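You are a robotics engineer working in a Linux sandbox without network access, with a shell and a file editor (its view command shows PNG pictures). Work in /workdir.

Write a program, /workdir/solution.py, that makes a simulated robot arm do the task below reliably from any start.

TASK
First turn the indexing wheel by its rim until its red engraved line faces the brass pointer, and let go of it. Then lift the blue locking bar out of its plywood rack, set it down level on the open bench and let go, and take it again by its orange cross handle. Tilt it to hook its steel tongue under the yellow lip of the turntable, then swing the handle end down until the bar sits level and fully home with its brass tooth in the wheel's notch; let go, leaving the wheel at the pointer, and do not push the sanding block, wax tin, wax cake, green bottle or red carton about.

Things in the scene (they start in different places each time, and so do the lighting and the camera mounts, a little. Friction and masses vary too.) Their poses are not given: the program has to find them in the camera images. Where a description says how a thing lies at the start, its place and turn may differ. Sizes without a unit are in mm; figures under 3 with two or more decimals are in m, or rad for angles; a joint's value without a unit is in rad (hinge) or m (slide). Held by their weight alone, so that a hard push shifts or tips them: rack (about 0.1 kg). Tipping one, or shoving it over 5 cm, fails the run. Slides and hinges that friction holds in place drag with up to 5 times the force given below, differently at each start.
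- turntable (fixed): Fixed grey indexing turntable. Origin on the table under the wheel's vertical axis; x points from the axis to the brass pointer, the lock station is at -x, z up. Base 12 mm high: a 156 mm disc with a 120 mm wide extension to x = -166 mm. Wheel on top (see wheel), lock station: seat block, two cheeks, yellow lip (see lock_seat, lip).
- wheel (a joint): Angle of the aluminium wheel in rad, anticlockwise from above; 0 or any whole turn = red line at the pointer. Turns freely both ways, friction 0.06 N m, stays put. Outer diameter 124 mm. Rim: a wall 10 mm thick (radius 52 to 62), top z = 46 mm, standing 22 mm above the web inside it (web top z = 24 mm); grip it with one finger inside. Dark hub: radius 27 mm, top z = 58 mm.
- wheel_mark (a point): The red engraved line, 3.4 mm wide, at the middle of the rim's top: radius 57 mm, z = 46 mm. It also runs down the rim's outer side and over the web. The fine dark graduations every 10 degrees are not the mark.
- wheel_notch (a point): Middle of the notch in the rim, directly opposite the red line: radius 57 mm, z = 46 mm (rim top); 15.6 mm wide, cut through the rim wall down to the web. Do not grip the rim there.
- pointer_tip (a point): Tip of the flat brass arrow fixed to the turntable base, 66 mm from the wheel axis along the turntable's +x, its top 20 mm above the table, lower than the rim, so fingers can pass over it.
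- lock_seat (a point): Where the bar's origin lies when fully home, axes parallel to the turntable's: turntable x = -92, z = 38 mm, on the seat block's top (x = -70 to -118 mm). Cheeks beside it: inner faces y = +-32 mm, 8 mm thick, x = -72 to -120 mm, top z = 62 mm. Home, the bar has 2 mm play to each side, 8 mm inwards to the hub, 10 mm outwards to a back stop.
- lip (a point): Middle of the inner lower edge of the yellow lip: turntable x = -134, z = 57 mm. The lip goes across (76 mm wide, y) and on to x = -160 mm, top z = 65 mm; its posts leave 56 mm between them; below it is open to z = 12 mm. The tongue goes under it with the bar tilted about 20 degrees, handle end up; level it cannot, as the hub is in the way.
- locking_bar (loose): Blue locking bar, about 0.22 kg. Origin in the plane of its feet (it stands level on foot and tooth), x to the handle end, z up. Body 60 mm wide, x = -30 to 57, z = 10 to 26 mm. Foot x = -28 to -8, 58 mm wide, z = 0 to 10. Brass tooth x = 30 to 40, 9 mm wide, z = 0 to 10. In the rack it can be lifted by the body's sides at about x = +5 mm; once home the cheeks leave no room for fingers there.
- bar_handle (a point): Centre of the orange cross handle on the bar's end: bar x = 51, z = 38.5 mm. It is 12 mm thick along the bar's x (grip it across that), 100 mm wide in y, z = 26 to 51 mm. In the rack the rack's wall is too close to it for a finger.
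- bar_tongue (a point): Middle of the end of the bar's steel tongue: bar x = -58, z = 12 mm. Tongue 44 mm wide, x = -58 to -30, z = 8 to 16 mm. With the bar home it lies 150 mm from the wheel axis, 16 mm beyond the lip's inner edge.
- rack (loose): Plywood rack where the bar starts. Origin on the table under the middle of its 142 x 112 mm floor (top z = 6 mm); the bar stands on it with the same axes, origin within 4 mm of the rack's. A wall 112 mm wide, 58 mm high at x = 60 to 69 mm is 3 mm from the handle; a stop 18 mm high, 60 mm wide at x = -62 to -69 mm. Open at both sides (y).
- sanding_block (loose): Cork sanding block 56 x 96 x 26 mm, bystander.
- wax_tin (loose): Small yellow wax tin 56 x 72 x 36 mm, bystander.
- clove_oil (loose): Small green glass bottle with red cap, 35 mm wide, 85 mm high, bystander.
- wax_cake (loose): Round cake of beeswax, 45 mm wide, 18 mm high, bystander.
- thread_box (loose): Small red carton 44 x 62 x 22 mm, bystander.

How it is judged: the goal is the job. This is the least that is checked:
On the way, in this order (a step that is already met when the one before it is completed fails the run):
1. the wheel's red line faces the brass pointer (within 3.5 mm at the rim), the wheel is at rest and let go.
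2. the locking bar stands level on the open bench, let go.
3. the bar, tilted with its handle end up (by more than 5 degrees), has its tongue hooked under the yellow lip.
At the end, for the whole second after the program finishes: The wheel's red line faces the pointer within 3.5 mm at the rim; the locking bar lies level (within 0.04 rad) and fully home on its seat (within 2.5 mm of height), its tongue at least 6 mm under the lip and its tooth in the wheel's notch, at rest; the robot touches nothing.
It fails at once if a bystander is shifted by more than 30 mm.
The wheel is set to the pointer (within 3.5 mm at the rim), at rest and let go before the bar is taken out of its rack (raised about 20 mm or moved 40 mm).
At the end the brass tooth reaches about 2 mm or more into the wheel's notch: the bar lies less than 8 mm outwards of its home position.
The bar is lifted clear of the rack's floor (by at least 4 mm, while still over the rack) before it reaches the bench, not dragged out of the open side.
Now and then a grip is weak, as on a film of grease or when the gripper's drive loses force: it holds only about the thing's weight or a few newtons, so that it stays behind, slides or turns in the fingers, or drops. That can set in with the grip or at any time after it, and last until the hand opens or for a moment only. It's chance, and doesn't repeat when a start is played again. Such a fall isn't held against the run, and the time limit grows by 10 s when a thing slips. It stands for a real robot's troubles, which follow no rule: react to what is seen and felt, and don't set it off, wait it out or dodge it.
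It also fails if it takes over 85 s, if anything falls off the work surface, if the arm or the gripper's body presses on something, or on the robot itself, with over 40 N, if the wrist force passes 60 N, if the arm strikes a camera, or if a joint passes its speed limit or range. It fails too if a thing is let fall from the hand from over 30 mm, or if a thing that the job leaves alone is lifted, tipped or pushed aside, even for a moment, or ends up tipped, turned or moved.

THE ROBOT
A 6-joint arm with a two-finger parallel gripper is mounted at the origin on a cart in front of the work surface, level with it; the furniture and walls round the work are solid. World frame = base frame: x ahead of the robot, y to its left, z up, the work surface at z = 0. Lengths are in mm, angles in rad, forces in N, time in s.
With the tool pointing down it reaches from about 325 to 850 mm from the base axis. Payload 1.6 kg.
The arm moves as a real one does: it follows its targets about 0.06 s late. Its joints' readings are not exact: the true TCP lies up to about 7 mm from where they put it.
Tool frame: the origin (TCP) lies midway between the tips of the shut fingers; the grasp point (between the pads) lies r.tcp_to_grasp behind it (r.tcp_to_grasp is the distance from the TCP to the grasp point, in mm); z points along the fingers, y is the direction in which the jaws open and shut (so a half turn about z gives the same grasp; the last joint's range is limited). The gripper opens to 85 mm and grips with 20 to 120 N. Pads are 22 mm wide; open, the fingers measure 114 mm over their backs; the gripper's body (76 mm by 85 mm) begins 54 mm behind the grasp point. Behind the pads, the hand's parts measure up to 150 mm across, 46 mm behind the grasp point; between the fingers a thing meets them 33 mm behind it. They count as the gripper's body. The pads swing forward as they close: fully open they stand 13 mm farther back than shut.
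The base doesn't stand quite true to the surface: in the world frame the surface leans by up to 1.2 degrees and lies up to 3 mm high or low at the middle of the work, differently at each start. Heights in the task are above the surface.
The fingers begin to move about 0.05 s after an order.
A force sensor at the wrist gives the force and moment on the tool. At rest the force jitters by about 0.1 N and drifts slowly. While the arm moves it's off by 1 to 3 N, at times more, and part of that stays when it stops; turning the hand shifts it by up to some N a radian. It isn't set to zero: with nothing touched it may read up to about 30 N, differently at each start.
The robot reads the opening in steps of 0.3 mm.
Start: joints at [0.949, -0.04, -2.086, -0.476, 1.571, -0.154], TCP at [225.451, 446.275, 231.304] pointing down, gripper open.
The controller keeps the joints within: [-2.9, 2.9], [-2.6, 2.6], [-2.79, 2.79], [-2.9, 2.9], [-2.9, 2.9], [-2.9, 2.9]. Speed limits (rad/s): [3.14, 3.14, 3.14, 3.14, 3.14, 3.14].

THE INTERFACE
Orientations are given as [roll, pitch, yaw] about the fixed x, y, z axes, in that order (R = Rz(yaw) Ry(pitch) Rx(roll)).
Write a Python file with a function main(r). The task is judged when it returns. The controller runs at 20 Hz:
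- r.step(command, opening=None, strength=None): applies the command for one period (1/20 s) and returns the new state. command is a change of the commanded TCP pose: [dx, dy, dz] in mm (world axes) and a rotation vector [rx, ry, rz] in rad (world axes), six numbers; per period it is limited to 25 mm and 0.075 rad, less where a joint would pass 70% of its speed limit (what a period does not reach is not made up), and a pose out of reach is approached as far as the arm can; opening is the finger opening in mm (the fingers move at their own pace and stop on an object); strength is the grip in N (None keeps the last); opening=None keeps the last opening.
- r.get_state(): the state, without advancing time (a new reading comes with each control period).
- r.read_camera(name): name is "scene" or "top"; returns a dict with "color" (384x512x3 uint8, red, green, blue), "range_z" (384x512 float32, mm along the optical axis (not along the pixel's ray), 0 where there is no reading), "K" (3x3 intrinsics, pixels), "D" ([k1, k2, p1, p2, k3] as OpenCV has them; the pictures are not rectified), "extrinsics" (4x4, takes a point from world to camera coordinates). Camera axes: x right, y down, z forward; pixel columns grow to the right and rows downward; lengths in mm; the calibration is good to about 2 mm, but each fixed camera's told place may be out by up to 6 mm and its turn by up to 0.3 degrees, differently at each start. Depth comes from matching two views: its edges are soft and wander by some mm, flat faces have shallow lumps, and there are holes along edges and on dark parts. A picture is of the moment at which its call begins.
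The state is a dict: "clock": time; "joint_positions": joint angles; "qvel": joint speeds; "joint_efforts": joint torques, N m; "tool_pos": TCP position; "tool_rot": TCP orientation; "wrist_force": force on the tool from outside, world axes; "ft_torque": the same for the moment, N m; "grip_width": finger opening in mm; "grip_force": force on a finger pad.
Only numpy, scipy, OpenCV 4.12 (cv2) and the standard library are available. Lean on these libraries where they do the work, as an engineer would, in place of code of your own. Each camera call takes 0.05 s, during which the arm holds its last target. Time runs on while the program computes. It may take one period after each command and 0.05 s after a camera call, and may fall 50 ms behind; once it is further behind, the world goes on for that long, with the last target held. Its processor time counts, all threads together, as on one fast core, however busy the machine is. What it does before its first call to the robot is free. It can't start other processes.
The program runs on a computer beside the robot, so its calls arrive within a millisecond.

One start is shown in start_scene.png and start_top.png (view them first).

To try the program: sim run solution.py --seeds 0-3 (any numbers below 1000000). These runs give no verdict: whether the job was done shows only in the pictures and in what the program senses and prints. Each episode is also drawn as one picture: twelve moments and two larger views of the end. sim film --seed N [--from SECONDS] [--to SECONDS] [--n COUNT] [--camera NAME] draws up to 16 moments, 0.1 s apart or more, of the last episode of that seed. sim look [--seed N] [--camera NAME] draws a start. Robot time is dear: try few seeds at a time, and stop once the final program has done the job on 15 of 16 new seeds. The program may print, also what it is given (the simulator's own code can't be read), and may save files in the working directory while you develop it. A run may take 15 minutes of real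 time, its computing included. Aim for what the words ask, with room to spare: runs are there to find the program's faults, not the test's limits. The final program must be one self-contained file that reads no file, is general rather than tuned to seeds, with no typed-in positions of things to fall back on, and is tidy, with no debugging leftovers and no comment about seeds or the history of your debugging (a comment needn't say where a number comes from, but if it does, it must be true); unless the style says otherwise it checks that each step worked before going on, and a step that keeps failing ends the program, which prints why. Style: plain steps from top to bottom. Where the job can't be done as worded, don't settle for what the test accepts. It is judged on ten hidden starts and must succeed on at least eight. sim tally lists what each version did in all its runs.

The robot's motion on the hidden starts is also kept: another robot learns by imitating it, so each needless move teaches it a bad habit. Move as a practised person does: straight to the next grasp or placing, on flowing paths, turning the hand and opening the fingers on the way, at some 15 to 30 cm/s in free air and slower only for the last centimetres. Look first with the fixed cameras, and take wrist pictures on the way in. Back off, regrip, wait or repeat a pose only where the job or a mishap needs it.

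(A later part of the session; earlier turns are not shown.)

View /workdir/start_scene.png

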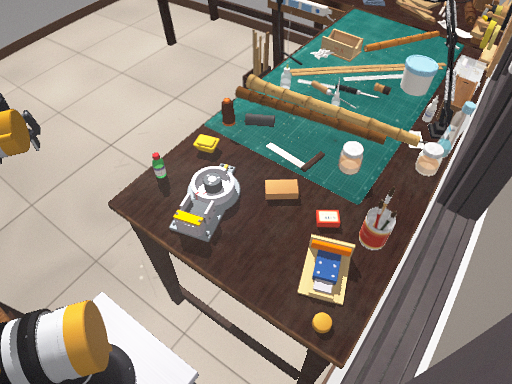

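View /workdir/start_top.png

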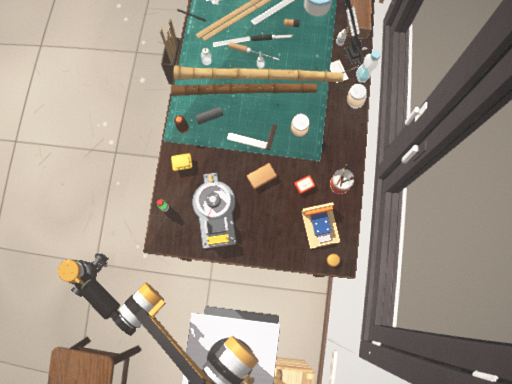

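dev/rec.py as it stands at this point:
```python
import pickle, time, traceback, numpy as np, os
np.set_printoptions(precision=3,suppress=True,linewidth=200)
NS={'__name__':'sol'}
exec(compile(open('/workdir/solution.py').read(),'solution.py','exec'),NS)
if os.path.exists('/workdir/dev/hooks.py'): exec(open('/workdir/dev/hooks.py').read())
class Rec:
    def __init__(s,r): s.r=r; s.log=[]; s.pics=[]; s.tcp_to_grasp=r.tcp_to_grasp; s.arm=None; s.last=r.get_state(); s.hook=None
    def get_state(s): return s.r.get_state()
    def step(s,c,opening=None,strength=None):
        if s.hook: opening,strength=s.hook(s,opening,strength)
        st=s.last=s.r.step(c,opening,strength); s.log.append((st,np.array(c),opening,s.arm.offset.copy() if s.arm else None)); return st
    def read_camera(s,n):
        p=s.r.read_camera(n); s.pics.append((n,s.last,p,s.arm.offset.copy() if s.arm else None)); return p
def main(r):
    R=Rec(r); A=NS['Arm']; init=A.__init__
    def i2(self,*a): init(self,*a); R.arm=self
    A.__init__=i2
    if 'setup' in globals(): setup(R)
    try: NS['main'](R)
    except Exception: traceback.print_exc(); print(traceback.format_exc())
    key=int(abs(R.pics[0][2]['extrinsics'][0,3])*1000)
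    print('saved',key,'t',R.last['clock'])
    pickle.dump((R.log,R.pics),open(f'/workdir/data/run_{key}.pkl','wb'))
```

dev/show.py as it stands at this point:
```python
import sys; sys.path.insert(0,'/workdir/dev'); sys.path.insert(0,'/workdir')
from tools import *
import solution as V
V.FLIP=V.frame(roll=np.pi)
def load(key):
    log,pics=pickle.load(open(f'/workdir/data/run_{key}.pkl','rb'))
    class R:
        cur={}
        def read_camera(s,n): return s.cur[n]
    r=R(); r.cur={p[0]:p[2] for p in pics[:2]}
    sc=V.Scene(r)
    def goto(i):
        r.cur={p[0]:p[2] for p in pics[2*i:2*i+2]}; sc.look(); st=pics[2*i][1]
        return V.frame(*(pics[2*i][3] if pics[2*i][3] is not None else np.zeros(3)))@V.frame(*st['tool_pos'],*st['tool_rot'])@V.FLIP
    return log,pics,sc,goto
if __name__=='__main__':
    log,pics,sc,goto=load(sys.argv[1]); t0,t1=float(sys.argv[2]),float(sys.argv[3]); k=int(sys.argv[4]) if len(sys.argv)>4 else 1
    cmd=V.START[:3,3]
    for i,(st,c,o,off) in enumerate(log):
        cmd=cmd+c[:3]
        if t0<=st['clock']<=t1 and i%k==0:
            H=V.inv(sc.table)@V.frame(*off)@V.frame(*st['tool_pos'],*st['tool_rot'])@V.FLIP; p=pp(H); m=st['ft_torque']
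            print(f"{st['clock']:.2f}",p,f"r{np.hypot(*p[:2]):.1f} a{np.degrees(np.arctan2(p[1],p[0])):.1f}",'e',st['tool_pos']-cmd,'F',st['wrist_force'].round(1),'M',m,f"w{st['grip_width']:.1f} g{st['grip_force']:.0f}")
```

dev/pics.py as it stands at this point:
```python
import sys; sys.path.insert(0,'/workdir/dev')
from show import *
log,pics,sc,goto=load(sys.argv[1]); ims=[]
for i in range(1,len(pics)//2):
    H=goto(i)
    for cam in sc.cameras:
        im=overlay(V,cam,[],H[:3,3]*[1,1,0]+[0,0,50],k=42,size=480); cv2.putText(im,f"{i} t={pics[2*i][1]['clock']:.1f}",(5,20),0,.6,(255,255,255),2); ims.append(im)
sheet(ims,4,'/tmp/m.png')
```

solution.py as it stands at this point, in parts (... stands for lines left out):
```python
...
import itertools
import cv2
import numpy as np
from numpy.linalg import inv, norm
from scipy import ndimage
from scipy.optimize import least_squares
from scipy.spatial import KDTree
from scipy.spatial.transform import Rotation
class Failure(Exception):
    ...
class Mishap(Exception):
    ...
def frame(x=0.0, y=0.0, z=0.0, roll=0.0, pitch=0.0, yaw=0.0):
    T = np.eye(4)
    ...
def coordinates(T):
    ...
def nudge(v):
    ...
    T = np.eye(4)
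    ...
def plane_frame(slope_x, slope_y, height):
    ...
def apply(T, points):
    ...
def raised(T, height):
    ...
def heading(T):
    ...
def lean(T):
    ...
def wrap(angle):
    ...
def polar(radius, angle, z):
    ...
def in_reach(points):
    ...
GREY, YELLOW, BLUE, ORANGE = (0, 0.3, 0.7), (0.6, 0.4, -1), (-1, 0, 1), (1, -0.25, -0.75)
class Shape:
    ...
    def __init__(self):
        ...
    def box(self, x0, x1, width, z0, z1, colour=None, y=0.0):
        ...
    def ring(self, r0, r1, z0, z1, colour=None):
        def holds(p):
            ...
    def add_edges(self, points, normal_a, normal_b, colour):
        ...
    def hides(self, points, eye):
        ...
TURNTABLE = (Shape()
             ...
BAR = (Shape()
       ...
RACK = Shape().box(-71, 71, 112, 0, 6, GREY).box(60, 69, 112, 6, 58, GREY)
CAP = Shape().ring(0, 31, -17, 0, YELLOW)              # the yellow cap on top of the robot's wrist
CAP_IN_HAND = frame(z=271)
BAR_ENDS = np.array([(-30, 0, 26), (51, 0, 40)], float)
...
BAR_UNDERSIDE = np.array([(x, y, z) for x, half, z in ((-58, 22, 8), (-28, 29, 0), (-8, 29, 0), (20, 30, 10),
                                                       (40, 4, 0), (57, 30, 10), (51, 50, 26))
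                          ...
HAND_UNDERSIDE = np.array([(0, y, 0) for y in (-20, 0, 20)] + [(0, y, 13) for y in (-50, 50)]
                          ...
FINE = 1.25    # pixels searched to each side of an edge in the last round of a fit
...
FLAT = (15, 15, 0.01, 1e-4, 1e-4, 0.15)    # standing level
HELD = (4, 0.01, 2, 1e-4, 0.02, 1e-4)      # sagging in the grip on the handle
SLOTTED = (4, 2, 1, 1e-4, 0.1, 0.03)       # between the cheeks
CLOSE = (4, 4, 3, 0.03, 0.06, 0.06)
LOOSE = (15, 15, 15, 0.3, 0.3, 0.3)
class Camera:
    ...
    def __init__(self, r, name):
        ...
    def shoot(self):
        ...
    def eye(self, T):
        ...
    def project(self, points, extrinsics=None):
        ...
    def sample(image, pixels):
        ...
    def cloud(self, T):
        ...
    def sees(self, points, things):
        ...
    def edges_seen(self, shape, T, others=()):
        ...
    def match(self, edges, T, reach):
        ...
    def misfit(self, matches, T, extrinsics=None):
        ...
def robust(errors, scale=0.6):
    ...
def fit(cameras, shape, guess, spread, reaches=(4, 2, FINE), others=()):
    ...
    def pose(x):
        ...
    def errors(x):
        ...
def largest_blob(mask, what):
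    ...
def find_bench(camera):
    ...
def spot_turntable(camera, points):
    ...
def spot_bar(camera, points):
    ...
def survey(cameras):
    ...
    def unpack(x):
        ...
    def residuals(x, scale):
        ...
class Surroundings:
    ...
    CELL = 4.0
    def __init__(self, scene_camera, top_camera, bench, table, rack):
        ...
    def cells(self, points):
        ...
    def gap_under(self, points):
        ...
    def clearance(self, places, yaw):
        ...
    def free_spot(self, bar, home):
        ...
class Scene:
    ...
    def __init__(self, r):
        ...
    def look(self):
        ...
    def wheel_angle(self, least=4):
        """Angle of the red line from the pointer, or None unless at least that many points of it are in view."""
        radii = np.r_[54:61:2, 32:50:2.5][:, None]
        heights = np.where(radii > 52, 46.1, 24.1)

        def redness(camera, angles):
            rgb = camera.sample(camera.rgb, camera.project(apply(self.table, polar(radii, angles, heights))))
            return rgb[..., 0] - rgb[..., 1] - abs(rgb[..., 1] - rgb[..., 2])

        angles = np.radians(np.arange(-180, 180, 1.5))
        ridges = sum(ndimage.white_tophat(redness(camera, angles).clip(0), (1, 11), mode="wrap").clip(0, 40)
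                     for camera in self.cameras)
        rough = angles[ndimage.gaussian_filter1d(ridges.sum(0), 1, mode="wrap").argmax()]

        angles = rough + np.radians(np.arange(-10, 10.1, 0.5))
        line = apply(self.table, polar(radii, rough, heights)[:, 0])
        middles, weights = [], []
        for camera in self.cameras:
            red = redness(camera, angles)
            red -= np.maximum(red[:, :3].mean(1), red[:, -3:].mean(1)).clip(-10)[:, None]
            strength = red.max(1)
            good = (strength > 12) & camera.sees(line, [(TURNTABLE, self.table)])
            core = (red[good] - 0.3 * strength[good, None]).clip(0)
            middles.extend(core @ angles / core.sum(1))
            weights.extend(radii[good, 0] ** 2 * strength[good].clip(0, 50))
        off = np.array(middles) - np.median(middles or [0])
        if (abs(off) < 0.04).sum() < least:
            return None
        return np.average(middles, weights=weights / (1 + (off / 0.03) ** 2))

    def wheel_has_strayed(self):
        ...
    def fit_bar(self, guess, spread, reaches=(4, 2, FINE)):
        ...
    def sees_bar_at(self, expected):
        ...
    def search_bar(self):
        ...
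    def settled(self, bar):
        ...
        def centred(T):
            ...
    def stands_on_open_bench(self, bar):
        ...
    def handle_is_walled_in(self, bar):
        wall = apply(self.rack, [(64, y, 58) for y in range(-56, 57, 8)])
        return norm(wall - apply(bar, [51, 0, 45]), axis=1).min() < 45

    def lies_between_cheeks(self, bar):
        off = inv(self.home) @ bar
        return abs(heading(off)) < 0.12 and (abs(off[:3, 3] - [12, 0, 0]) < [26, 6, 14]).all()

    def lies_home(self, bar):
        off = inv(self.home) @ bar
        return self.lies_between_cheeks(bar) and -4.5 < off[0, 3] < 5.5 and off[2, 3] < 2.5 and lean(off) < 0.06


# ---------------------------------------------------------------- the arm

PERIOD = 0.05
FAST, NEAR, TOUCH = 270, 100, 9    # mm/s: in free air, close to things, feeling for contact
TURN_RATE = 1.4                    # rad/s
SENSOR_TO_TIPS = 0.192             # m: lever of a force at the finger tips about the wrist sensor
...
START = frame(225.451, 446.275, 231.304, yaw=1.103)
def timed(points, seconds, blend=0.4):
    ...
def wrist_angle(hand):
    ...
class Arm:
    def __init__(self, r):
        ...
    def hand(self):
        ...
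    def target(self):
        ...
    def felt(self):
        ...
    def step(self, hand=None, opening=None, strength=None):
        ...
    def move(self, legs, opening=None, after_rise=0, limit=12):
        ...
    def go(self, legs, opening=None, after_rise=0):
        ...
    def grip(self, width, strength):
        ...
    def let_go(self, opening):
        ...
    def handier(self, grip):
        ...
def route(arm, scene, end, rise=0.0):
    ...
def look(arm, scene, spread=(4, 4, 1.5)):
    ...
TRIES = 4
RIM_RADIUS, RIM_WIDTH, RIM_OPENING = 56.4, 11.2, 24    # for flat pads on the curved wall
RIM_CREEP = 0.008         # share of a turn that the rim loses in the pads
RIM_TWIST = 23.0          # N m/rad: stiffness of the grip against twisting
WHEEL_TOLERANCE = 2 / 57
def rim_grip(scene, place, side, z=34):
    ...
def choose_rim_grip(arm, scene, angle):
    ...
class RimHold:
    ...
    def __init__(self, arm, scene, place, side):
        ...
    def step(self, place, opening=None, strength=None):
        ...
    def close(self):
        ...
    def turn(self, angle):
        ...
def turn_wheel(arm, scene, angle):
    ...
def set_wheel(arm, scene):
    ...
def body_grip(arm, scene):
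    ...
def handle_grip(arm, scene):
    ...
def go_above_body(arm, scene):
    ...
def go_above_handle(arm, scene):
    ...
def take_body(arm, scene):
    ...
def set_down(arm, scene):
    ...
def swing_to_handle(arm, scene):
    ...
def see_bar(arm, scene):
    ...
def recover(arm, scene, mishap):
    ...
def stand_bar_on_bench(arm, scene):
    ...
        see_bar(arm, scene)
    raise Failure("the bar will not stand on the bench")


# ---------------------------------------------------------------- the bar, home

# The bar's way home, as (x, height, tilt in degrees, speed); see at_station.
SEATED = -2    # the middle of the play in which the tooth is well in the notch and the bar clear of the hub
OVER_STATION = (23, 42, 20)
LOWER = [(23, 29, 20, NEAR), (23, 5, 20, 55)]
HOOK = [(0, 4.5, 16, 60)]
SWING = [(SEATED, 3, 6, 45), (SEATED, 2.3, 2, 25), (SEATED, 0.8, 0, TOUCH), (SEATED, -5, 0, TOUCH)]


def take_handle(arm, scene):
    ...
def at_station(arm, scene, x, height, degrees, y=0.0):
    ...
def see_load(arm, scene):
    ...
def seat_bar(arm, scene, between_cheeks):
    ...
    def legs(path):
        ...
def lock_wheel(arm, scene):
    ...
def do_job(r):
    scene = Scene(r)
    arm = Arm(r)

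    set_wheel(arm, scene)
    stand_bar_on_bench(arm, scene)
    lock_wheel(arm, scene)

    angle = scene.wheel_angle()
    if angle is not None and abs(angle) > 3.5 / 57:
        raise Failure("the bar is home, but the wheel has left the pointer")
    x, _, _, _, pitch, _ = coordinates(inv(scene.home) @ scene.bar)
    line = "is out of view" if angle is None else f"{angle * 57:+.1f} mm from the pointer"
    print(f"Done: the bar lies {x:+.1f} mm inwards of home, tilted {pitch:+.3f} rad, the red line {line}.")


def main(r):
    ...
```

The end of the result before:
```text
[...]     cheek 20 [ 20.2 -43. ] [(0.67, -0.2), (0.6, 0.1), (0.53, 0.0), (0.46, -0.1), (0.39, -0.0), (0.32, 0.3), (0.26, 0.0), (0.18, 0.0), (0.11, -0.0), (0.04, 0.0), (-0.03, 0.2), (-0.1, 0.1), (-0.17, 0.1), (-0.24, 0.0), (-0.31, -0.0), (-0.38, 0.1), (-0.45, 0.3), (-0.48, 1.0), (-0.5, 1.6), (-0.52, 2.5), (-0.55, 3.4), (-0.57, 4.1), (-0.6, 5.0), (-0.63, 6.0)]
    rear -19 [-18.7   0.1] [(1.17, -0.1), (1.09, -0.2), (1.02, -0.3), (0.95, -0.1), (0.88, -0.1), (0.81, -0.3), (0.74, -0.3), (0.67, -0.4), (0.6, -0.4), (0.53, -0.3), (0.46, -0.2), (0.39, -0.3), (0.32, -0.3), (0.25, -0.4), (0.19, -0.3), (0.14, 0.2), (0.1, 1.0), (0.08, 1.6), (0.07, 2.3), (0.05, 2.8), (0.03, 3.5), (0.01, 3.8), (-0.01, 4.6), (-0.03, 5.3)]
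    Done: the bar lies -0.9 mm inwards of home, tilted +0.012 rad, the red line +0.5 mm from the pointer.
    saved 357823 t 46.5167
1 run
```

```bash
cd /workdir && rm dev/extra.py && python3 - <<'E'
s=open('solution.py').read()
def rep(a,b):
    global s
    assert s.count(a)==1,a
    s=s.replace(a,b)
rep("-4.5 < off[0, 3] < 5.5","-4.5 < off[0, 3] < 3.5")
rep("SEATED = -2    # the middle of the play in which the tooth is well in the notch and the bar clear of the hub",
    "SEATED = -2    # a little outwards of home, where the bar tips less as its body comes to rest on the rim")
rep('''    def lies_home(self, bar):
''','''    def lies_home(self, bar):
        """The pictures give the tilt only roughly, but well enough to show a tooth that has not gone down."""
''')
rep('''    x, _, _, _, pitch, _ = coordinates(inv(scene.home) @ scene.bar)
''','''    inwards = (inv(scene.home) @ scene.bar)[0, 3]
''')
rep('''lies {x:+.1f} mm inwards of home, tilted {pitch:+.3f} rad, the red line''','''is seated {inwards:+.1f} mm inwards of home, the red line''')
open('solution.py','w').write(s)
E
awk 'length>120' solution.py; sed -n '/^# -* the bar, home/,$p' solution.py; grep -n -i -E "seed|debug|todo|open\(" solution.py; sim run solution.py --seeds 200-205 2>&1 | grep -v drawn
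```

```text
# ---------------------------------------------------------------- the bar, home

# The bar's way home, as (x, height, tilt in degrees, speed); see at_station.
SEATED = -2    # a little outwards of home, where the bar tips less as its body comes to rest on the rim
OVER_STATION = (23, 42, 20)
LOWER = [(23, 29, 20, NEAR), (23, 5, 20, 55)]
HOOK = [(0, 4.5, 16, 60)]
SWING = [(SEATED, 3, 6, 45), (SEATED, 2.3, 2, 25), (SEATED, 0.8, 0, TOUCH), (SEATED, -5, 0, TOUCH)]


def take_handle(arm, scene):
    grip = handle_grip(arm, scene)
    arm.go([(grip @ frame(z=21), NEAR), (grip @ frame(z=15), 50), (grip, NEAR)], 30)
    arm.grip(12, 60)
    load = coordinates(inv(arm.hand()) @ scene.bar @ frame(51, 0, 40))
    load[1] = 0    # the jaws centre it
    arm.load = frame(*load) @ frame(-51, 0, -40)


def at_station(arm, scene, x, height, degrees, y=0.0):
    """The hand's pose with the bar tilted about its heel: x inwards of the seat's rear edge, height above it."""
    return scene.home @ frame(x - 26, y, height, pitch=-np.radians(degrees)) @ frame(26) @ inv(arm.load)


def see_load(arm, scene):
    """Look how the bar sits in the hand, and that the notch is still ready for it."""
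    look(arm, scene)
    expected = arm.hand() @ arm.load
    if not scene.sees_bar_at(expected @ frame(2)):    # the grip gives a little under the bar's weight
        bar = scene.search_bar()
        if bar is None:
            raise Failure("cannot make out the bar in the hand")
        arm.load = inv(arm.hand()) @ bar
        raise Mishap("the bar has shifted in the fingers")
    arm.load = inv(arm.hand()) @ scene.fit_bar(expected, HELD)[0]
    if scene.wheel_has_strayed():
        raise Mishap("the wheel has left the pointer")


def seat_bar(arm, scene, between_cheeks):
    """Lower the tilted bar between the cheeks, slide its tongue under the lip and swing it down onto the seat.

    If it lands on a cheek or on the rim, back out, look again and aim a little to one side.
    """
    def legs(path):
        return [(at_station(arm, scene, x, height, tilt, aim), speed) for x, height, tilt, speed in path]

    if between_cheeks:
        entry = [(max((inv(scene.home) @ scene.bar)[0, 3], 1), 4.5, 18, 40)]
    else:
        arm.go(route(arm, scene, at_station(arm, scene, *OVER_STATION), 12))
        see_load(arm, scene)
        entry = LOWER
    for aim in (0, 1.5, -1.5):
        arm.move(legs(entry + HOOK + SWING), limit=5)
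        heel, tooth = apply(inv(scene.home) @ arm.hand() @ arm.load, [(-26, 0, 0), (35, 0, 0)])[:, 2]
        if tooth < 5:    # in the notch: the rim's top is 8 mm above the seat
            if tooth - heel > 1.5:
                arm.move(legs([(SEATED, heel, 0, 25)]))
            return
        print("The bar stopped short of its seat.")
        unhook = HOOK + LOWER[1:] if heel < 10 else []
        arm.go(legs(unhook + [(*OVER_STATION, NEAR)]))
        see_load(arm, scene)
        entry = LOWER
    raise Mishap("the bar does not go in")


def lock_wheel(arm, scene):
    """Take the bar by its handle and put it home. Starts above the handle, ends clear of everything."""
    for _ in range(TRIES):
        try:
            take_handle(arm, scene)
            seat_bar(arm, scene, scene.lies_between_cheeks(scene.bar))
            arm.let_go(28)
            arm.go([(raised(arm.target(), 80), FAST)])
            scene.bar = scene.home @ frame(SEATED)
            see_bar(arm, scene)
        except Mishap as mishap:
            recover(arm, scene, mishap)
        if scene.lies_home(scene.bar):
            return
        if scene.stands_on_open_bench(scene.bar) and scene.wheel_has_strayed():
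            set_wheel(arm, scene)
        if scene.handle_is_walled_in(scene.bar):
            go_above_body(arm, scene)
            see_bar(arm, scene)
            stand_bar_on_bench(arm, scene)
        else:
            go_above_handle(arm, scene)
            see_bar(arm, scene)
    raise Failure("the bar will not go home")


# ---------------------------------------------------------------- the job

def do_job(r):
    scene = Scene(r)
    arm = Arm(r)

    set_wheel(arm, scene)
    stand_bar_on_bench(arm, scene)
    lock_wheel(arm, scene)

    angle = scene.wheel_angle()
    if angle is not None and abs(angle) > 3.5 / 57:
        raise Failure("the bar is home, but the wheel has left the pointer")
    inwards = (inv(scene.home) @ scene.bar)[0, 3]
    line = "is out of view" if angle is None else f"{angle * 57:+.1f} mm from the pointer"
    print(f"Done: the bar is seated {inwards:+.1f} mm inwards of home, the red line {line}.")


def main(r):
    try:
        do_job(r)
    except (Failure, Mishap) as reason:
        print(f"Stopped: {reason}.")
seed 200: ran (26.97 s, 0.28 s of it while the program computed)
  peaks (forces smoothed over 0.04 s; joint_speed as a share of its limit): {'wrist_N': 18.4, 'joint_speed': 0.45}
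  printed:
    The red line is +3.8 mm from the pointer.
    The red line is -0.0 mm from the pointer.
    Done: the bar is seated -1.1 mm inwards of home, the red line -0.0 mm from the pointer.
seed 201: ran (20.89 s, 0.34 s of it while the program computed)
  peaks (forces smoothed over 0.04 s; joint_speed as a share of its limit): {'wrist_N': 23.29, 'joint_speed': 0.46}
  printed:
    The red line is -0.8 mm from the pointer.
    Done: the bar is seated +0.0 mm inwards of home, the red line -0.4 mm from the pointer.
seed 202: ran (20.24 s, 0.29 s of it while the program computed)
  peaks (forces smoothed over 0.04 s; joint_speed as a share of its limit): {'wrist_N': 20.96, 'joint_speed': 0.46}
  printed:
    The red line is -1.2 mm from the pointer.
    Done: the bar is seated +0.1 mm inwards of home, the red line -1.2 mm from the pointer.
seed 203: ran (19.97 s, 0.32 s of it while the program computed)
  peaks (forces smoothed over 0.04 s; joint_speed as a share of its limit): {'wrist_N': 22.35, 'joint_speed': 0.44}
  printed:
    The red line is -0.4 mm from the pointer.
    Done: the bar is seated -0.7 mm inwards of home, the red line -1.0 mm from the pointer.
seed 204: ran (19.45 s, 0.3 s of it while the program computed)
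  peaks (forces smoothed over 0.04 s; joint_speed as a share of its limit): {'wrist_N': 19.48, 'joint_speed': 0.45}
  printed:
    The red line is +0.0 mm from the pointer.
    Done: the bar is seated -0.4 mm inwards of home, the red line -0.1 mm from the pointer.
seed 205: ran (24.77 s, 0.22 s of it while the program computed)
  peaks (forces smoothed over 0.04 s; joint_speed as a share of its limit): {'wrist_N': 20.89, 'joint_speed': 0.53}
  printed:
    The red line is +0.8 mm from the pointer.
    Mishap: the bar slipped out of the fingers.
    Mishap: the bar slipped out of the fingers.
    Done: the bar is seated -1.3 mm inwards of home, the red line +0.7 mm from the pointer.
6 run
```

```bash
cd /workdir && sim tally | tail -1; sim film --seed 205 --from 8 --to 17 --n 16 --camera scene
```

```text
version 5, solution.py as it stands: 6 runs, on seeds 200-205; peak wrist force 23 N, highest fall 0 mm, largest shift of a thing to be left alone 0 mm
picture: /workdir/pics/part_2_205.png
```

View /workdir/pics/part_2_205.png

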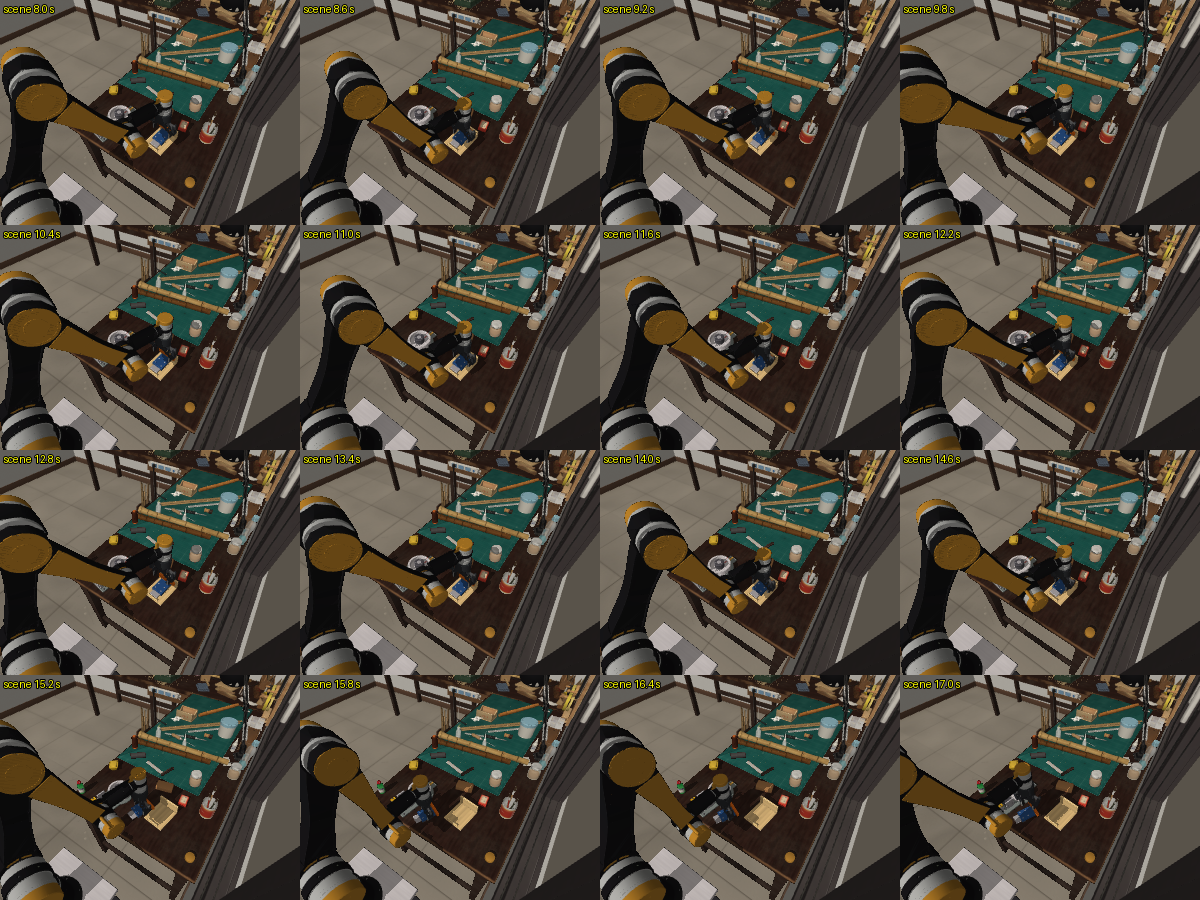

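```bash
cd /workdir && sim run dev/rec.py --seeds 205 2>&1 | grep -v drawn; sim run dev/rec.py --seeds 200 2>&1 | grep -v drawn
```

```text
seed 205: ran (19.22 s, 0.27 s of it while the program computed)
  peaks (forces smoothed over 0.04 s; joint_speed as a share of its limit): {'wrist_N': 20.98, 'joint_speed': 0.53}
  printed:
    5.87 turned 100 left 0.83 [-0.242 -1.344  5.295]
    The red line is +0.5 mm from the pointer.
        sees 158 [ 0.8  0.4  2.5  1.  -0.3  1.3]
    12.37 see_bar True rel home [  14.7   -134.284  -38.      -0.       0.      -0.278]
        sees 198 [ 1.9  1.5 -0.5  1.6  1.5  1.2]
    17.02 seat False [-1.304  0.032  0.129  0.    -0.002  0.   ]
        sees 189 [ 1.4  2.1 -1.3  1.4  2.5 -1.3]
    17.82 see_bar True rel home [-0.938 -0.    -0.    -0.     0.001  0.   ]
    Done: the bar is seated -0.9 mm inwards of home, the red line +0.5 mm from the pointer.
    saved 345426 t 17.8167
1 run
seed 200: ran (27.1 s, 0.25 s of it while the program computed)
  peaks (forces smoothed over 0.04 s; joint_speed as a share of its limit): {'wrist_N': 18.32, 'joint_speed': 0.45}
  printed:
    6.35 turned 116 left None [ 0.363 -2.878  3.521]
    The red line is +3.4 mm from the pointer.
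    12.75 turned 3 left 0.4 [-0.219 -4.29   4.367]
    The red line is +0.2 mm from the pointer.
        sees 152 [ 0.1 -1.6  0.7 -0.1 -1.   1.9]
    20.2 see_bar True rel home [   7.791 -167.71   -38.      -0.      -0.       0.011]
        sees 173 [ 1.3  3.3 -2.1  0.8  4.   0.5]
    24.9 seat False [-1.561  0.124 -0.082  0.    -0.001 -0.   ]
        sees 160 [ 1.8  3.3 -1.9  1.6  3.2 -1.2]
    25.7 see_bar True rel home [-0.49   0.     0.     0.    -0.015 -0.   ]
    Done: the bar is seated -0.5 mm inwards of home, the red line +0.3 mm from the pointer.
    saved 355772 t 25.7
1 run
```

```bash
cd /workdir && python3 dev/show.py 355772 2.6 6.9 2; python3 - <<'E'
import sys; sys.path.insert(0,'/workdir/dev')
from show import *
import inspect,textwrap,cv2
src=textwrap.dedent(inspect.getsource(V.Scene.wheel_angle)).replace("    if (abs(off) < 0.04).sum() < least:","    print(np.degrees(middles).round(1))\n    if (abs(off) < 0.04).sum() < least:")
exec(src,V.__dict__); V.Scene.wheel_angle=V.wheel_angle
log,pics,sc,goto=load('355772')
for i in range(5):
    goto(i); a=sc.wheel_angle(); print(i,pics[2*i][1]['clock'],a and np.degrees(a))
E
```

```text
2.70 [ 47.47  29.14  77.67  -0.02   0.03 124.98] r55.7 a31.5 e [ 0.21 -0.51  0.36] F [ 3.3 11.4 10.7] M [ 0.03 -0.33  0.36] w24.0 g0
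2.80 [ 47.31  29.13  76.5    0.05   0.01 124.99] r55.6 a31.6 e [ 0.07 -0.78  1.85] F [ 3.8 11.5 10.8] M [ 0.04 -0.33  0.36] w24.0 g0
2.90 [ 47.73  29.89  72.24  -0.05   0.02 125.02] r56.3 a32.1 e [ 0.7  -0.89  4.88] F [ 3.4 10.7 11. ] M [ 0.04 -0.34  0.36] w24.0 g0
3.00 [ 47.79  31.14  64.02  -0.1    0.02 125.02] r57.0 a33.1 e [ 1.12 -0.65  5.89] F [ 4.4 10.6 10.9] M [ 0.04 -0.34  0.37] w24.0 g0
3.10 [ 46.85  31.86  54.9   -0.     0.01 125.02] r56.7 a34.2 e [ 0.47 -0.41  3.55] F [ 2.8 11.   9.4] M [ 0.05 -0.33  0.37] w24.0 g0
3.20 [ 46.4   32.25  49.35   0.02  -0.   125.02] r56.5 a34.8 e [ 0.15 -0.12  1.64] F [ 2.8 11.3 10.6] M [ 0.04 -0.35  0.37] w24.0 g0
3.30 [ 46.46  32.43  46.53  -0.02   0.01 125.01] r56.7 a34.9 e [0.24 0.03 1.67] F [ 3.2 11.4 10.6] M [ 0.04 -0.34  0.38] w24.0 g0
3.40 [ 46.54  32.5   43.27  -0.05   0.01 125.01] r56.8 a34.9 e [0.31 0.1  2.82] F [ 3.5 11.7 10.5] M [ 0.04 -0.34  0.37] w24.0 g0
3.50 [ 46.29  32.43  38.29  -0.01   0.   125.01] r56.5 a35.0 e [0.06 0.07 2.4 ] F [ 4.  11.6 10.7] M [ 0.04 -0.34  0.36] w24.0 g0
3.60 [ 46.    32.33  34.56   0.04  -0.   125.01] r56.2 a35.1 e [-0.21  0.02  0.46] F [ 3.7 11.5 10.2] M [ 0.04 -0.34  0.37] w24.0 g0
3.70 [ 46.08  32.38  33.87   0.02   0.   125.01] r56.3 a35.1 e [-0.11  0.05 -0.14] F [ 3.4 11.2 10.9] M [ 0.05 -0.34  0.36] w24.0 g0
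3.80 [ 46.12  32.4   33.91   0.01   0.   125.01] r56.4 a35.1 e [-0.07  0.07 -0.1 ] F [ 3.5 11.4 10.5] M [ 0.04 -0.34  0.36] w16.2 g0
3.90 [ 46.15  32.45  33.95  -0.01  -0.01 125.01] r56.4 a35.1 e [-0.03  0.11 -0.07] F [ 5.  11.8 10.2] M [ 0.12 -0.62  0.35] w12.0 g1
4.00 [ 45.59  33.9   34.15  -0.09  -0.23 124.85] r56.8 a36.6 e [-0.48  1.56  0.14] F [ 7.8 13.3  9.3] M [ 0.38 -1.24  0.17] w9.2 g49
4.10 [ 45.58  34.08  34.25  -0.11  -0.23 124.87] r56.9 a36.8 e [-0.72  1.63  0.23] F [ 3.1 14.  13.7] M [ 0.58 -0.27  0.21] w7.5 g92
4.20 [ 45.58  34.1   34.25  -0.09  -0.15 124.93] r56.9 a36.8 e [-0.7   1.56  0.19] F [ 2.6 12.2 14.2] M [ 0.15 -0.19  0.16] w7.5 g92
4.30 [ 45.59  34.1   34.24  -0.06  -0.1  124.8 ] r56.9 a36.8 e [-0.84  1.95  0.14] F [ 2.4 11.7 14.4] M [ 0.11 -0.14  0.23] w7.5 g92
4.40 [ 45.98  33.54  34.25  -0.04  -0.08 123.57] r56.9 a36.1 e [-1.39  3.52  0.08] F [ 1.8 12.6 13.5] M [ 0.2  -0.16  0.53] w7.5 g92
4.50 [ 47.86  30.55  34.22  -0.03  -0.08 120.02] r56.8 a32.5 e [-1.64  4.88 -0.  ] F [ 0.3 14.3 15.6] M [0.21 0.12 0.5 ] w7.5 g92
4.60 [ 50.51  25.72  34.09   0.    -0.08 114.42] r56.7 a27.0 e [-1.08  6.13 -0.22] F [-11.1  11.4  26.1] M [-0.41  2.35  0.52] w7.5 g93
4.70 [ 52.86  19.27  34.17  -0.01  -0.08 107.55] r56.3 a20.0 e [-0.1   6.62 -0.3 ] F [-0.3 12.6 18.6] M [0.3  0.15 0.49] w7.5 g92
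4.80 [ 54.59  12.2   34.19  -0.03  -0.08 100.35] r55.9 a12.6 e [ 0.48  6.58 -0.36] F [ 4.1 15.8 16.3] M [ 0.56 -0.42  0.42] w7.5 g92
4.90 [55.41  5.07 34.19 -0.02 -0.08 93.11] r55.6 a5.2 e [ 0.98  6.5  -0.43] F [ 5.  14.8 15.7] M [ 0.55 -0.46  0.39] w7.5 g92
5.00 [55.32 -2.1  34.19 -0.01 -0.07 85.84] r55.4 a-2.2 e [ 1.46  6.35 -0.49] F [ 4.9 14.1 16.1] M [ 0.48 -0.47  0.38] w7.5 g92
5.10 [54.33 -9.21 34.21  0.01 -0.07 78.56] r55.1 a-9.6 e [ 1.92  6.11 -0.55] F [ 5.7 17.1 15.5] M [ 0.43 -0.44  0.36] w7.5 g92
5.20 [ 52.45 -16.12  34.23   0.02  -0.06  71.3 ] r54.9 a-17.1 e [ 2.35  5.82 -0.59] F [ 5.1 16.9 16.6] M [ 0.39 -0.41  0.35] w7.5 g92
5.30 [ 49.73 -22.71  34.24   0.03  -0.05  64.08] r54.7 a-24.5 e [ 2.74  5.47 -0.63] F [ 4.7 15.9 15.3] M [ 0.35 -0.41  0.31] w7.5 g92
5.40 [ 46.22 -28.86  34.27   0.04  -0.04  56.91] r54.5 a-32.0 e [ 3.09  5.07 -0.65] F [ 5.  14.5 14.8] M [ 0.33 -0.39  0.29] w7.5 g92
5.50 [ 42.01 -34.49  34.31   0.05  -0.03  49.79] r54.4 a-39.4 e [ 3.41  4.63 -0.66] F [ 3.7 14.2 15.9] M [ 0.3  -0.38  0.24] w7.5 g92
5.60 [ 37.14 -39.56  34.33   0.05  -0.01  42.59] r54.3 a-46.8 e [ 3.65  4.13 -0.7 ] F [ 3.7 15.4 15.9] M [ 0.21 -0.25  0.25] w7.5 g92
5.70 [ 31.68 -43.99  34.36   0.05   0.    35.37] r54.2 a-54.2 e [ 3.83  3.58 -0.72] F [ 3.2 15.1 16.9] M [ 0.11 -0.11  0.24] w7.5 g92
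5.80 [ 25.72 -47.71  34.4    0.04   0.02  28.16] r54.2 a-61.7 e [ 3.94  3.03 -0.75] F [ 3.4 13.8 15.6] M [0.02 0.06 0.26] w7.5 g92
5.90 [ 19.5  -50.61  34.44   0.04   0.04  21.14] r54.2 a-68.9 e [ 3.7   2.46 -0.79] F [ 3.9 13.8 18.4] M [-0.04  0.2   0.26] w7.5 g92
6.00 [ 13.89 -52.53  34.46   0.06   0.06  15.07] r54.3 a-75.2 e [ 2.81  1.97 -0.87] F [ 2.4 15.7 16.6] M [0.33 0.38 0.25] w7.5 g92
6.10 [  9.97 -53.49  34.49   0.1    0.08  10.89] r54.4 a-79.4 e [ 1.57  1.65 -0.94] F [ 1.7 16.9 16.5] M [0.55 0.55 0.28] w7.5 g92
6.20 [  8.06 -53.83  34.49   0.09   0.1    8.87] r54.4 a-81.5 e [ 0.54  1.5  -1.03] F [ 1.  16.1 16.8] M [0.41 0.69 0.31] w7.5 g92
6.30 [  7.56 -53.91  34.5    0.09   0.12   8.29] r54.4 a-82.0 e [ 0.09  1.43 -1.11] F [ 0.5 15.6 16.6] M [0.36 0.77 0.33] w7.5 g92
6.50 [  7.51 -53.91  34.5    0.09   0.12   8.21] r54.4 a-82.1 e [ 0.02  1.41 -1.14] F [ 0.1 15.3 16.6] M [0.33 0.84 0.35] w7.5 g93
6.60 [  7.59 -55.27  34.07  -0.02   0.16   8.02] r55.8 a-82.2 e [-0.15  0.05 -1.57] F [ 3.6 11.8 10.7] M [-0.28  0.14 -0.05] w20.9 g0
6.70 [  8.01 -56.56  34.45  -0.18   0.11   7.91] r57.1 a-81.9 e [ 0.01 -1.29 -2.43] F [ 3.5 11.9 10.3] M [-0.27  0.15 -0.05] w24.0 g0
6.80 [  7.84 -56.65  38.83  -0.18   0.12   7.89] r57.2 a-82.1 e [-0.26 -1.18 -6.89] F [ 2.1 11.5  9.4] M [-0.29  0.14 -0.05] w24.0 g0
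6.90 [  7.5  -56.73  51.93   0.01   0.18   7.84] r57.2 a-82.5 e [ -1.3    2.81 -10.46] F [ 3.4 13.4  9.9] M [-0.27  0.14 -0.06] w24.0 g0
[116.  116.1 116.  115.2 114.3 114.2 115.2 116.  116.6 115.8 114.5 116.7 116.5 115.9 115.6 115.7 115.4 115.  114.7 115.  115.8 115.5 115.4]
0 0.0 115.66531031323125
[115.9 116.1 116.1 115.3 115.1 114.8 115.4 115.7 116.2 115.8 114.7]
1 2.55 115.64579947732837
[]
2 6.35 None
[3.4 3.6 3.4 3.5 2.9 3.5 3.7 4.  3.4 3.  4.2 3.7 3.4 2.6 2.2 3.8 4.  3.  2.1 2.7 3.1 2.8]
3 8.4 3.383513025878642
[3.3 3.5 3.4 3.5 2.8 3.6 3.7 4.  3.6 3.2 4.2 3.7 3.3 2.2 2.1 3.8 4.1 3.2 2.1 2.7 3.1 2.8]
4 10.55 3.3774501101683625
```

```bash
cd /workdir && sim run solution.py --seeds 206-210 2>&1 | grep -v drawn; sim tally | tail -1
```

```text
seed 206: ran (21.17 s, 0.22 s of it while the program computed)
  peaks (forces smoothed over 0.04 s; joint_speed as a share of its limit): {'wrist_N': 19.56, 'joint_speed': 0.44}
  printed:
    The red line is +0.1 mm from the pointer.
    Done: the bar is seated -0.9 mm inwards of home, the red line +0.1 mm from the pointer.
seed 207: ran (28.81 s, 0.31 s of it while the program computed)
  peaks (forces smoothed over 0.04 s; joint_speed as a share of its limit): {'wrist_N': 22.27, 'joint_speed': 0.45}
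  printed:
    The red line is +2.1 mm from the pointer.
    The red line is -0.6 mm from the pointer.
    Mishap: the bar slipped out of the fingers.
    Done: the bar is seated -0.9 mm inwards of home, the red line -0.7 mm from the pointer.
seed 208: ran (23.97 s, 0.32 s of it while the program computed)
  peaks (forces smoothed over 0.04 s; joint_speed as a share of its limit): {'wrist_N': 18.48, 'joint_speed': 0.46}
  printed:
    The red line is -0.1 mm from the pointer.
    Mishap: the bar slipped out of the fingers.
    Done: the bar is seated -0.4 mm inwards of home, the red line +0.4 mm from the pointer.
seed 209: ran (20.35 s, 0.3 s of it while the program computed)
  peaks (forces smoothed over 0.04 s; joint_speed as a share of its limit): {'wrist_N': 8.95, 'joint_speed': 0.45}
  printed:
    The red line is +0.2 mm from the pointer.
    Done: the bar is seated -1.1 mm inwards of home, the red line +0.3 mm from the pointer.
seed 210: ran (18.87 s, 0.23 s of it while the program computed)
  peaks (forces smoothed over 0.04 s; joint_speed as a share of its limit): {'wrist_N': 13.39, 'joint_speed': 0.53}
  printed:
    The red line is -0.3 mm from the pointer.
    Done: the bar is seated -0.8 mm inwards of home, the red line +0.4 mm from the pointer.
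5 run
version 5, solution.py as it stands: 11 runs, on seeds 200-210; peak wrist force 23 N, highest fall 0 mm, largest shift of a thing to be left alone 0 mm
```

```bash
cd /workdir && sim run solution.py --seeds 211-215 2>&1 | grep -v drawn; sim tally; ls pics | grep -E "_2[01][0-9].png"
```

```text
seed 211: ran (19.83 s, 0.28 s of it while the program computed)
  peaks (forces smoothed over 0.04 s; joint_speed as a share of its limit): {'wrist_N': 19.43, 'joint_speed': 0.44}
  printed:
    The red line is -1.3 mm from the pointer.
    Done: the bar is seated -0.7 mm inwards of home, the red line -0.5 mm from the pointer.
seed 212: ran (24.77 s, 0.28 s of it while the program computed)
  peaks (forces smoothed over 0.04 s; joint_speed as a share of its limit): {'wrist_N': 23.52, 'joint_speed': 0.46}
  printed:
    The red line is -0.1 mm from the pointer.
    Mishap: the bar slipped out of the fingers.
    Mishap: the bar slipped out of the fingers.
    Done: the bar is seated +1.4 mm inwards of home, the red line +0.1 mm from the pointer.
seed 213: ran (20.37 s, 0.27 s of it while the program computed)
  peaks (forces smoothed over 0.04 s; joint_speed as a share of its limit): {'wrist_N': 17.64, 'joint_speed': 0.58}
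  printed:
    The red line is -0.5 mm from the pointer.
    Done: the bar is seated -0.3 mm inwards of home, the red line -0.3 mm from the pointer.
seed 214: ran (20.27 s, 0.28 s of it while the program computed)
  peaks (forces smoothed over 0.04 s; joint_speed as a share of its limit): {'wrist_N': 22.12, 'joint_speed': 0.58}
  printed:
    The red line is -1.7 mm from the pointer.
    Done: the bar is seated -0.4 mm inwards of home, the red line -1.5 mm from the pointer.
seed 215: ran (19.99 s, 0.24 s of it while the program computed)
  peaks (forces smoothed over 0.04 s; joint_speed as a share of its limit): {'wrist_N': 11.06, 'joint_speed': 0.58}
  printed:
    The red line is -1.3 mm from the pointer.
    Done: the bar is seated -1.2 mm inwards of home, the red line -1.4 mm from the pointer.
5 run
version 1, dev/cap.py: 12 runs, on seeds 0-11; peak wrist force 0 N, highest fall 0 mm, largest shift of a thing to be left alone 0 mm
version 2, dev/explore.py: 1 runs, on seeds 0; peak wrist force 38 N, highest fall 0 mm, largest shift of a thing to be left alone 0 mm
version 3, dev/rec.py: 54 runs, on seeds 0-19,106,108,200,205; peak wrist force 42 N, highest fall 37 mm, largest shift of a thing to be left alone 59 mm
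version 4, solution.py: 10 runs, on seeds 100-109; peak wrist force 25 N, highest fall 0 mm, largest shift of a thing to be left alone 0 mm
version 5, solution.py as it stands: 16 runs, on seeds 200-215; peak wrist force 24 N, highest fall 0 mm, largest shift of a thing to be left alone 0 mm
film_81_200.png
film_81_201.png
film_81_202.png
film_81_203.png
film_81_204.png
film_81_205.png
film_82_205.png
film_83_200.png
film_88_206.png
film_88_207.png
film_88_208.png
film_88_209.png
film_88_210.png
film_93_211.png
film_93_212.png
film_93_213.png
film_93_214.png
film_93_215.png
part_2_205.png
```

```bash
cd /workdir && python3 - <<'E'
import cv2,glob,numpy as np
t=[]
for s in range(200,216):
    f=[g for g in glob.glob(f'pics/film_*_{s}.png') if g.split('_')[1] in('81','88','93')][0]
    im=cv2.imread(f)[675:,600:]
    b,g,r=[c.astype(int) for c in cv2.split(im)]
    m=((b>1.5*r+15)&(b>1.2*g)); m[:170]=0; m[:,380:]=0
    n,l,st,c=cv2.connectedComponentsWithStats(m.astype(np.uint8)); u,v=c[1+st[1:,4].argmax()].astype(int)
    x=cv2.resize(im[v-55:v+45,u-45:u+65],None,fx=4,fy=4,interpolation=cv2.INTER_CUBIC); cv2.putText(x,str(s),(5,25),0,0.9,(0,255,255),2); t.append(x)
cv2.imwrite('/tmp/m.png',np.vstack([np.hstack(t[i:i+4]) for i in range(0,16,4)]))
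E
```

View /tmp/m.png

View /workdir/pics/film_93_212.png

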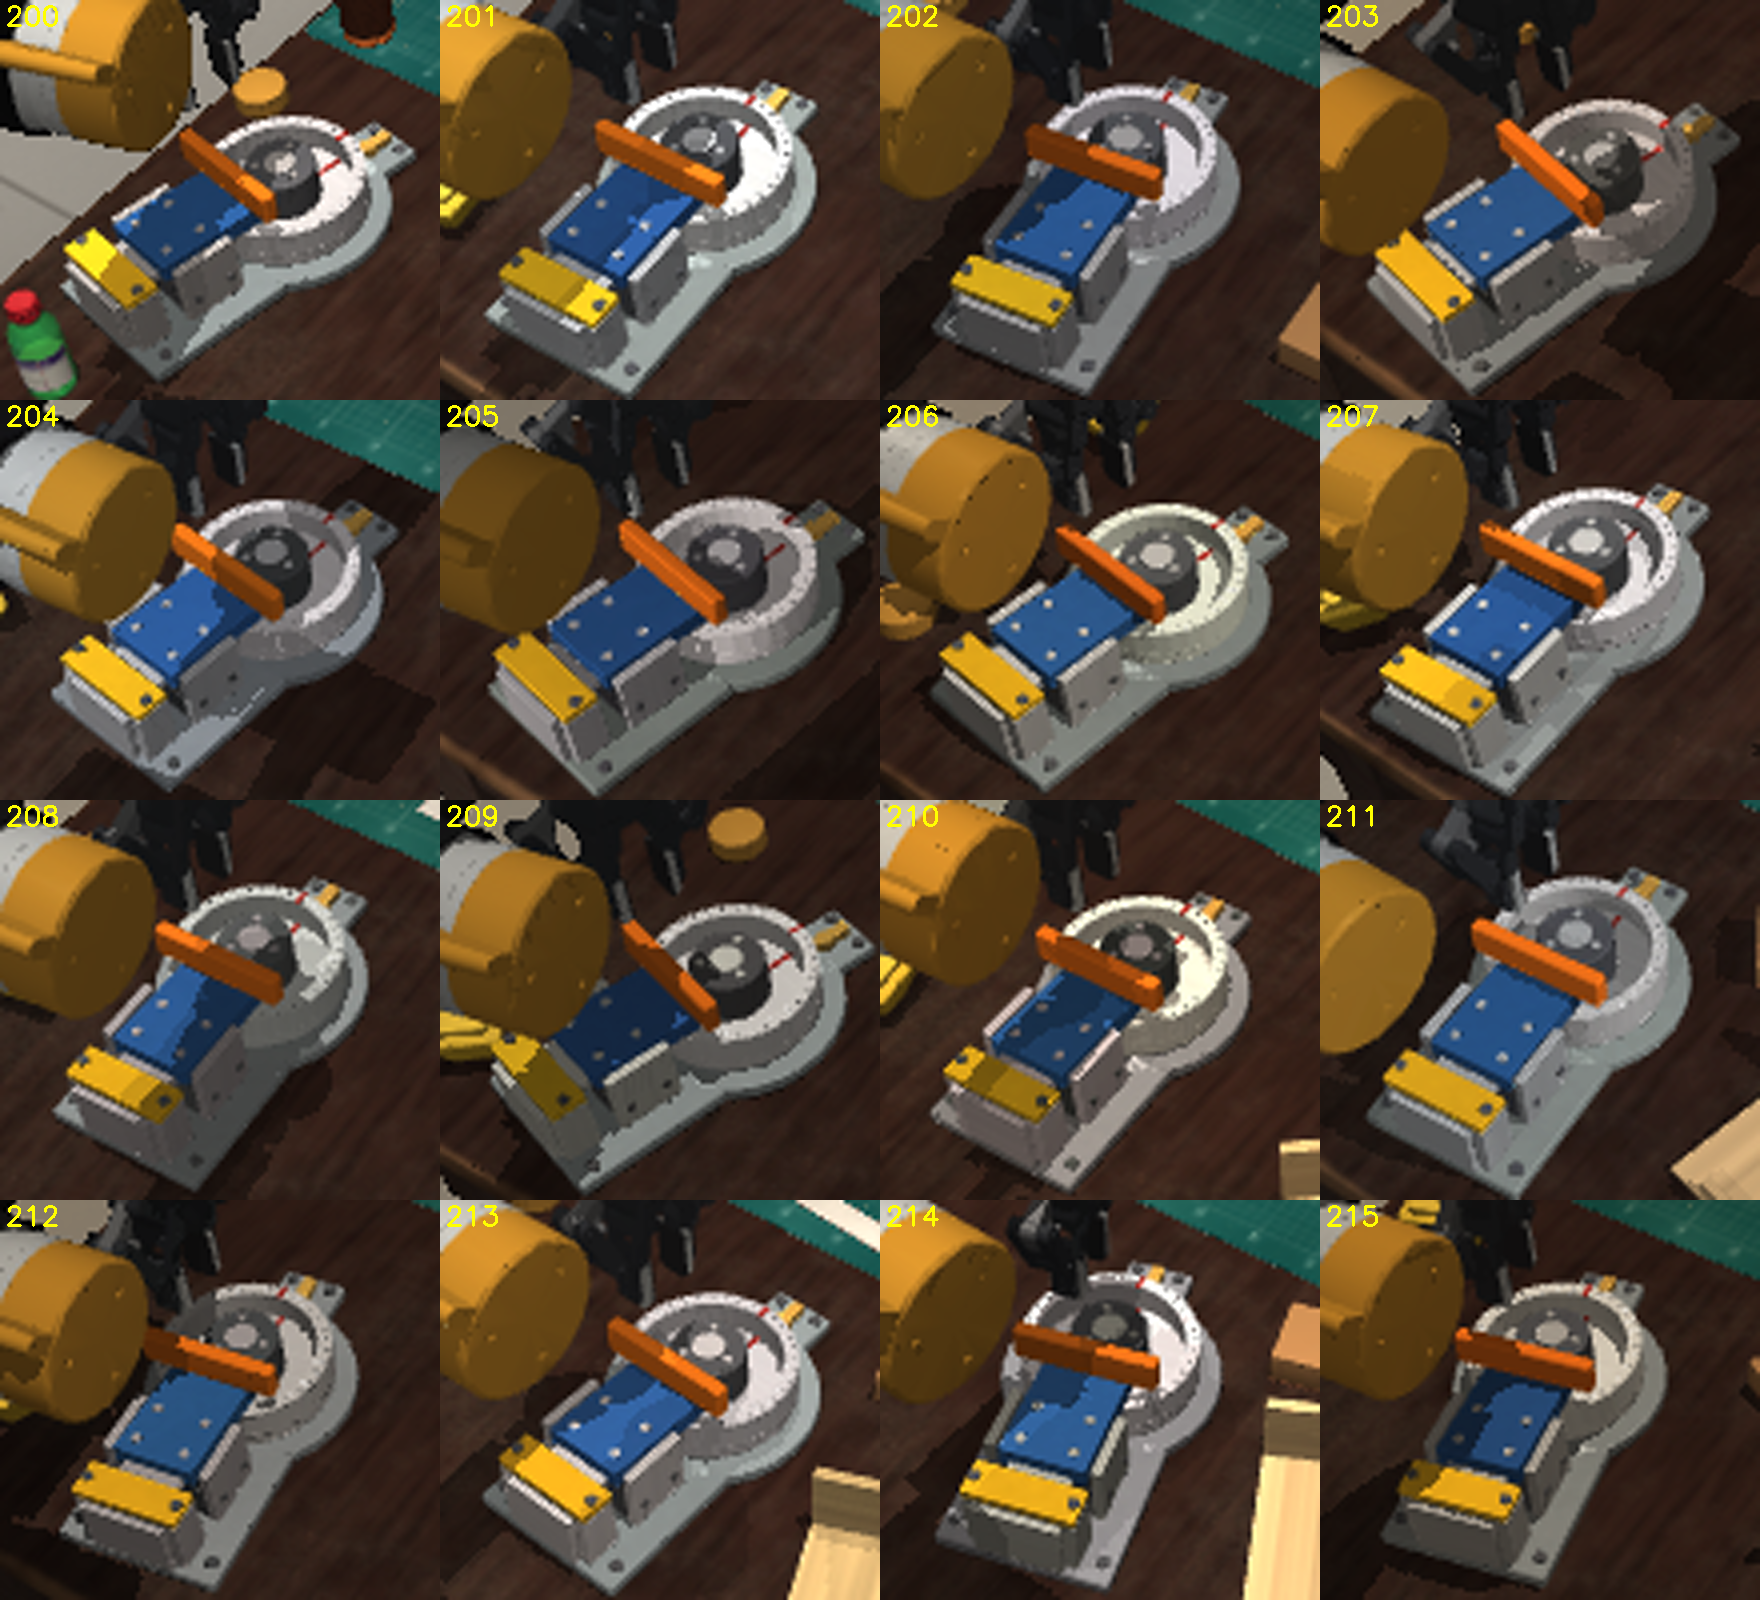

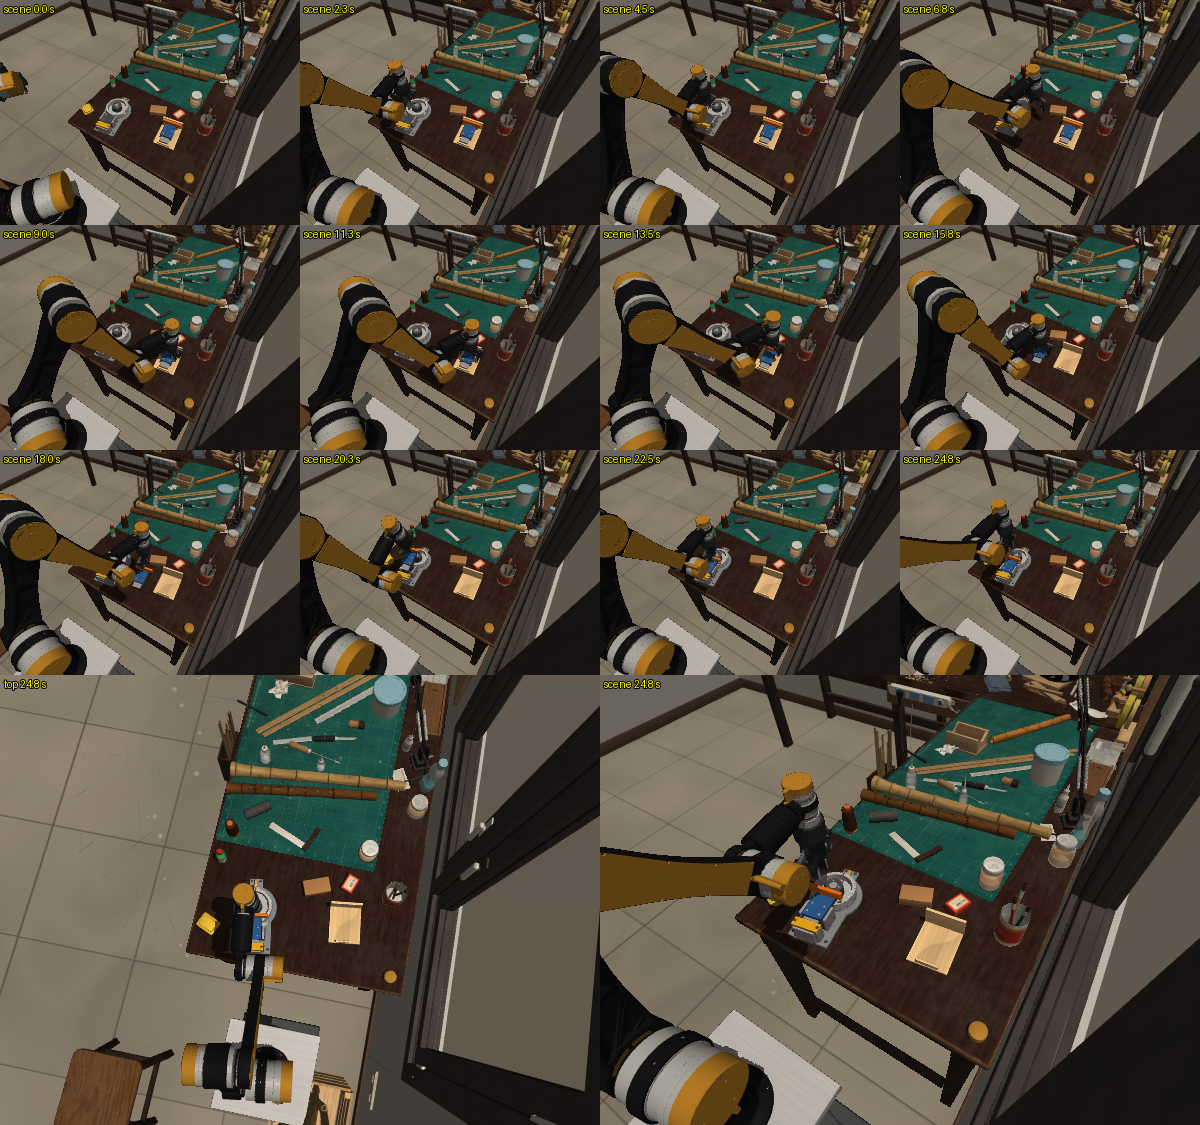

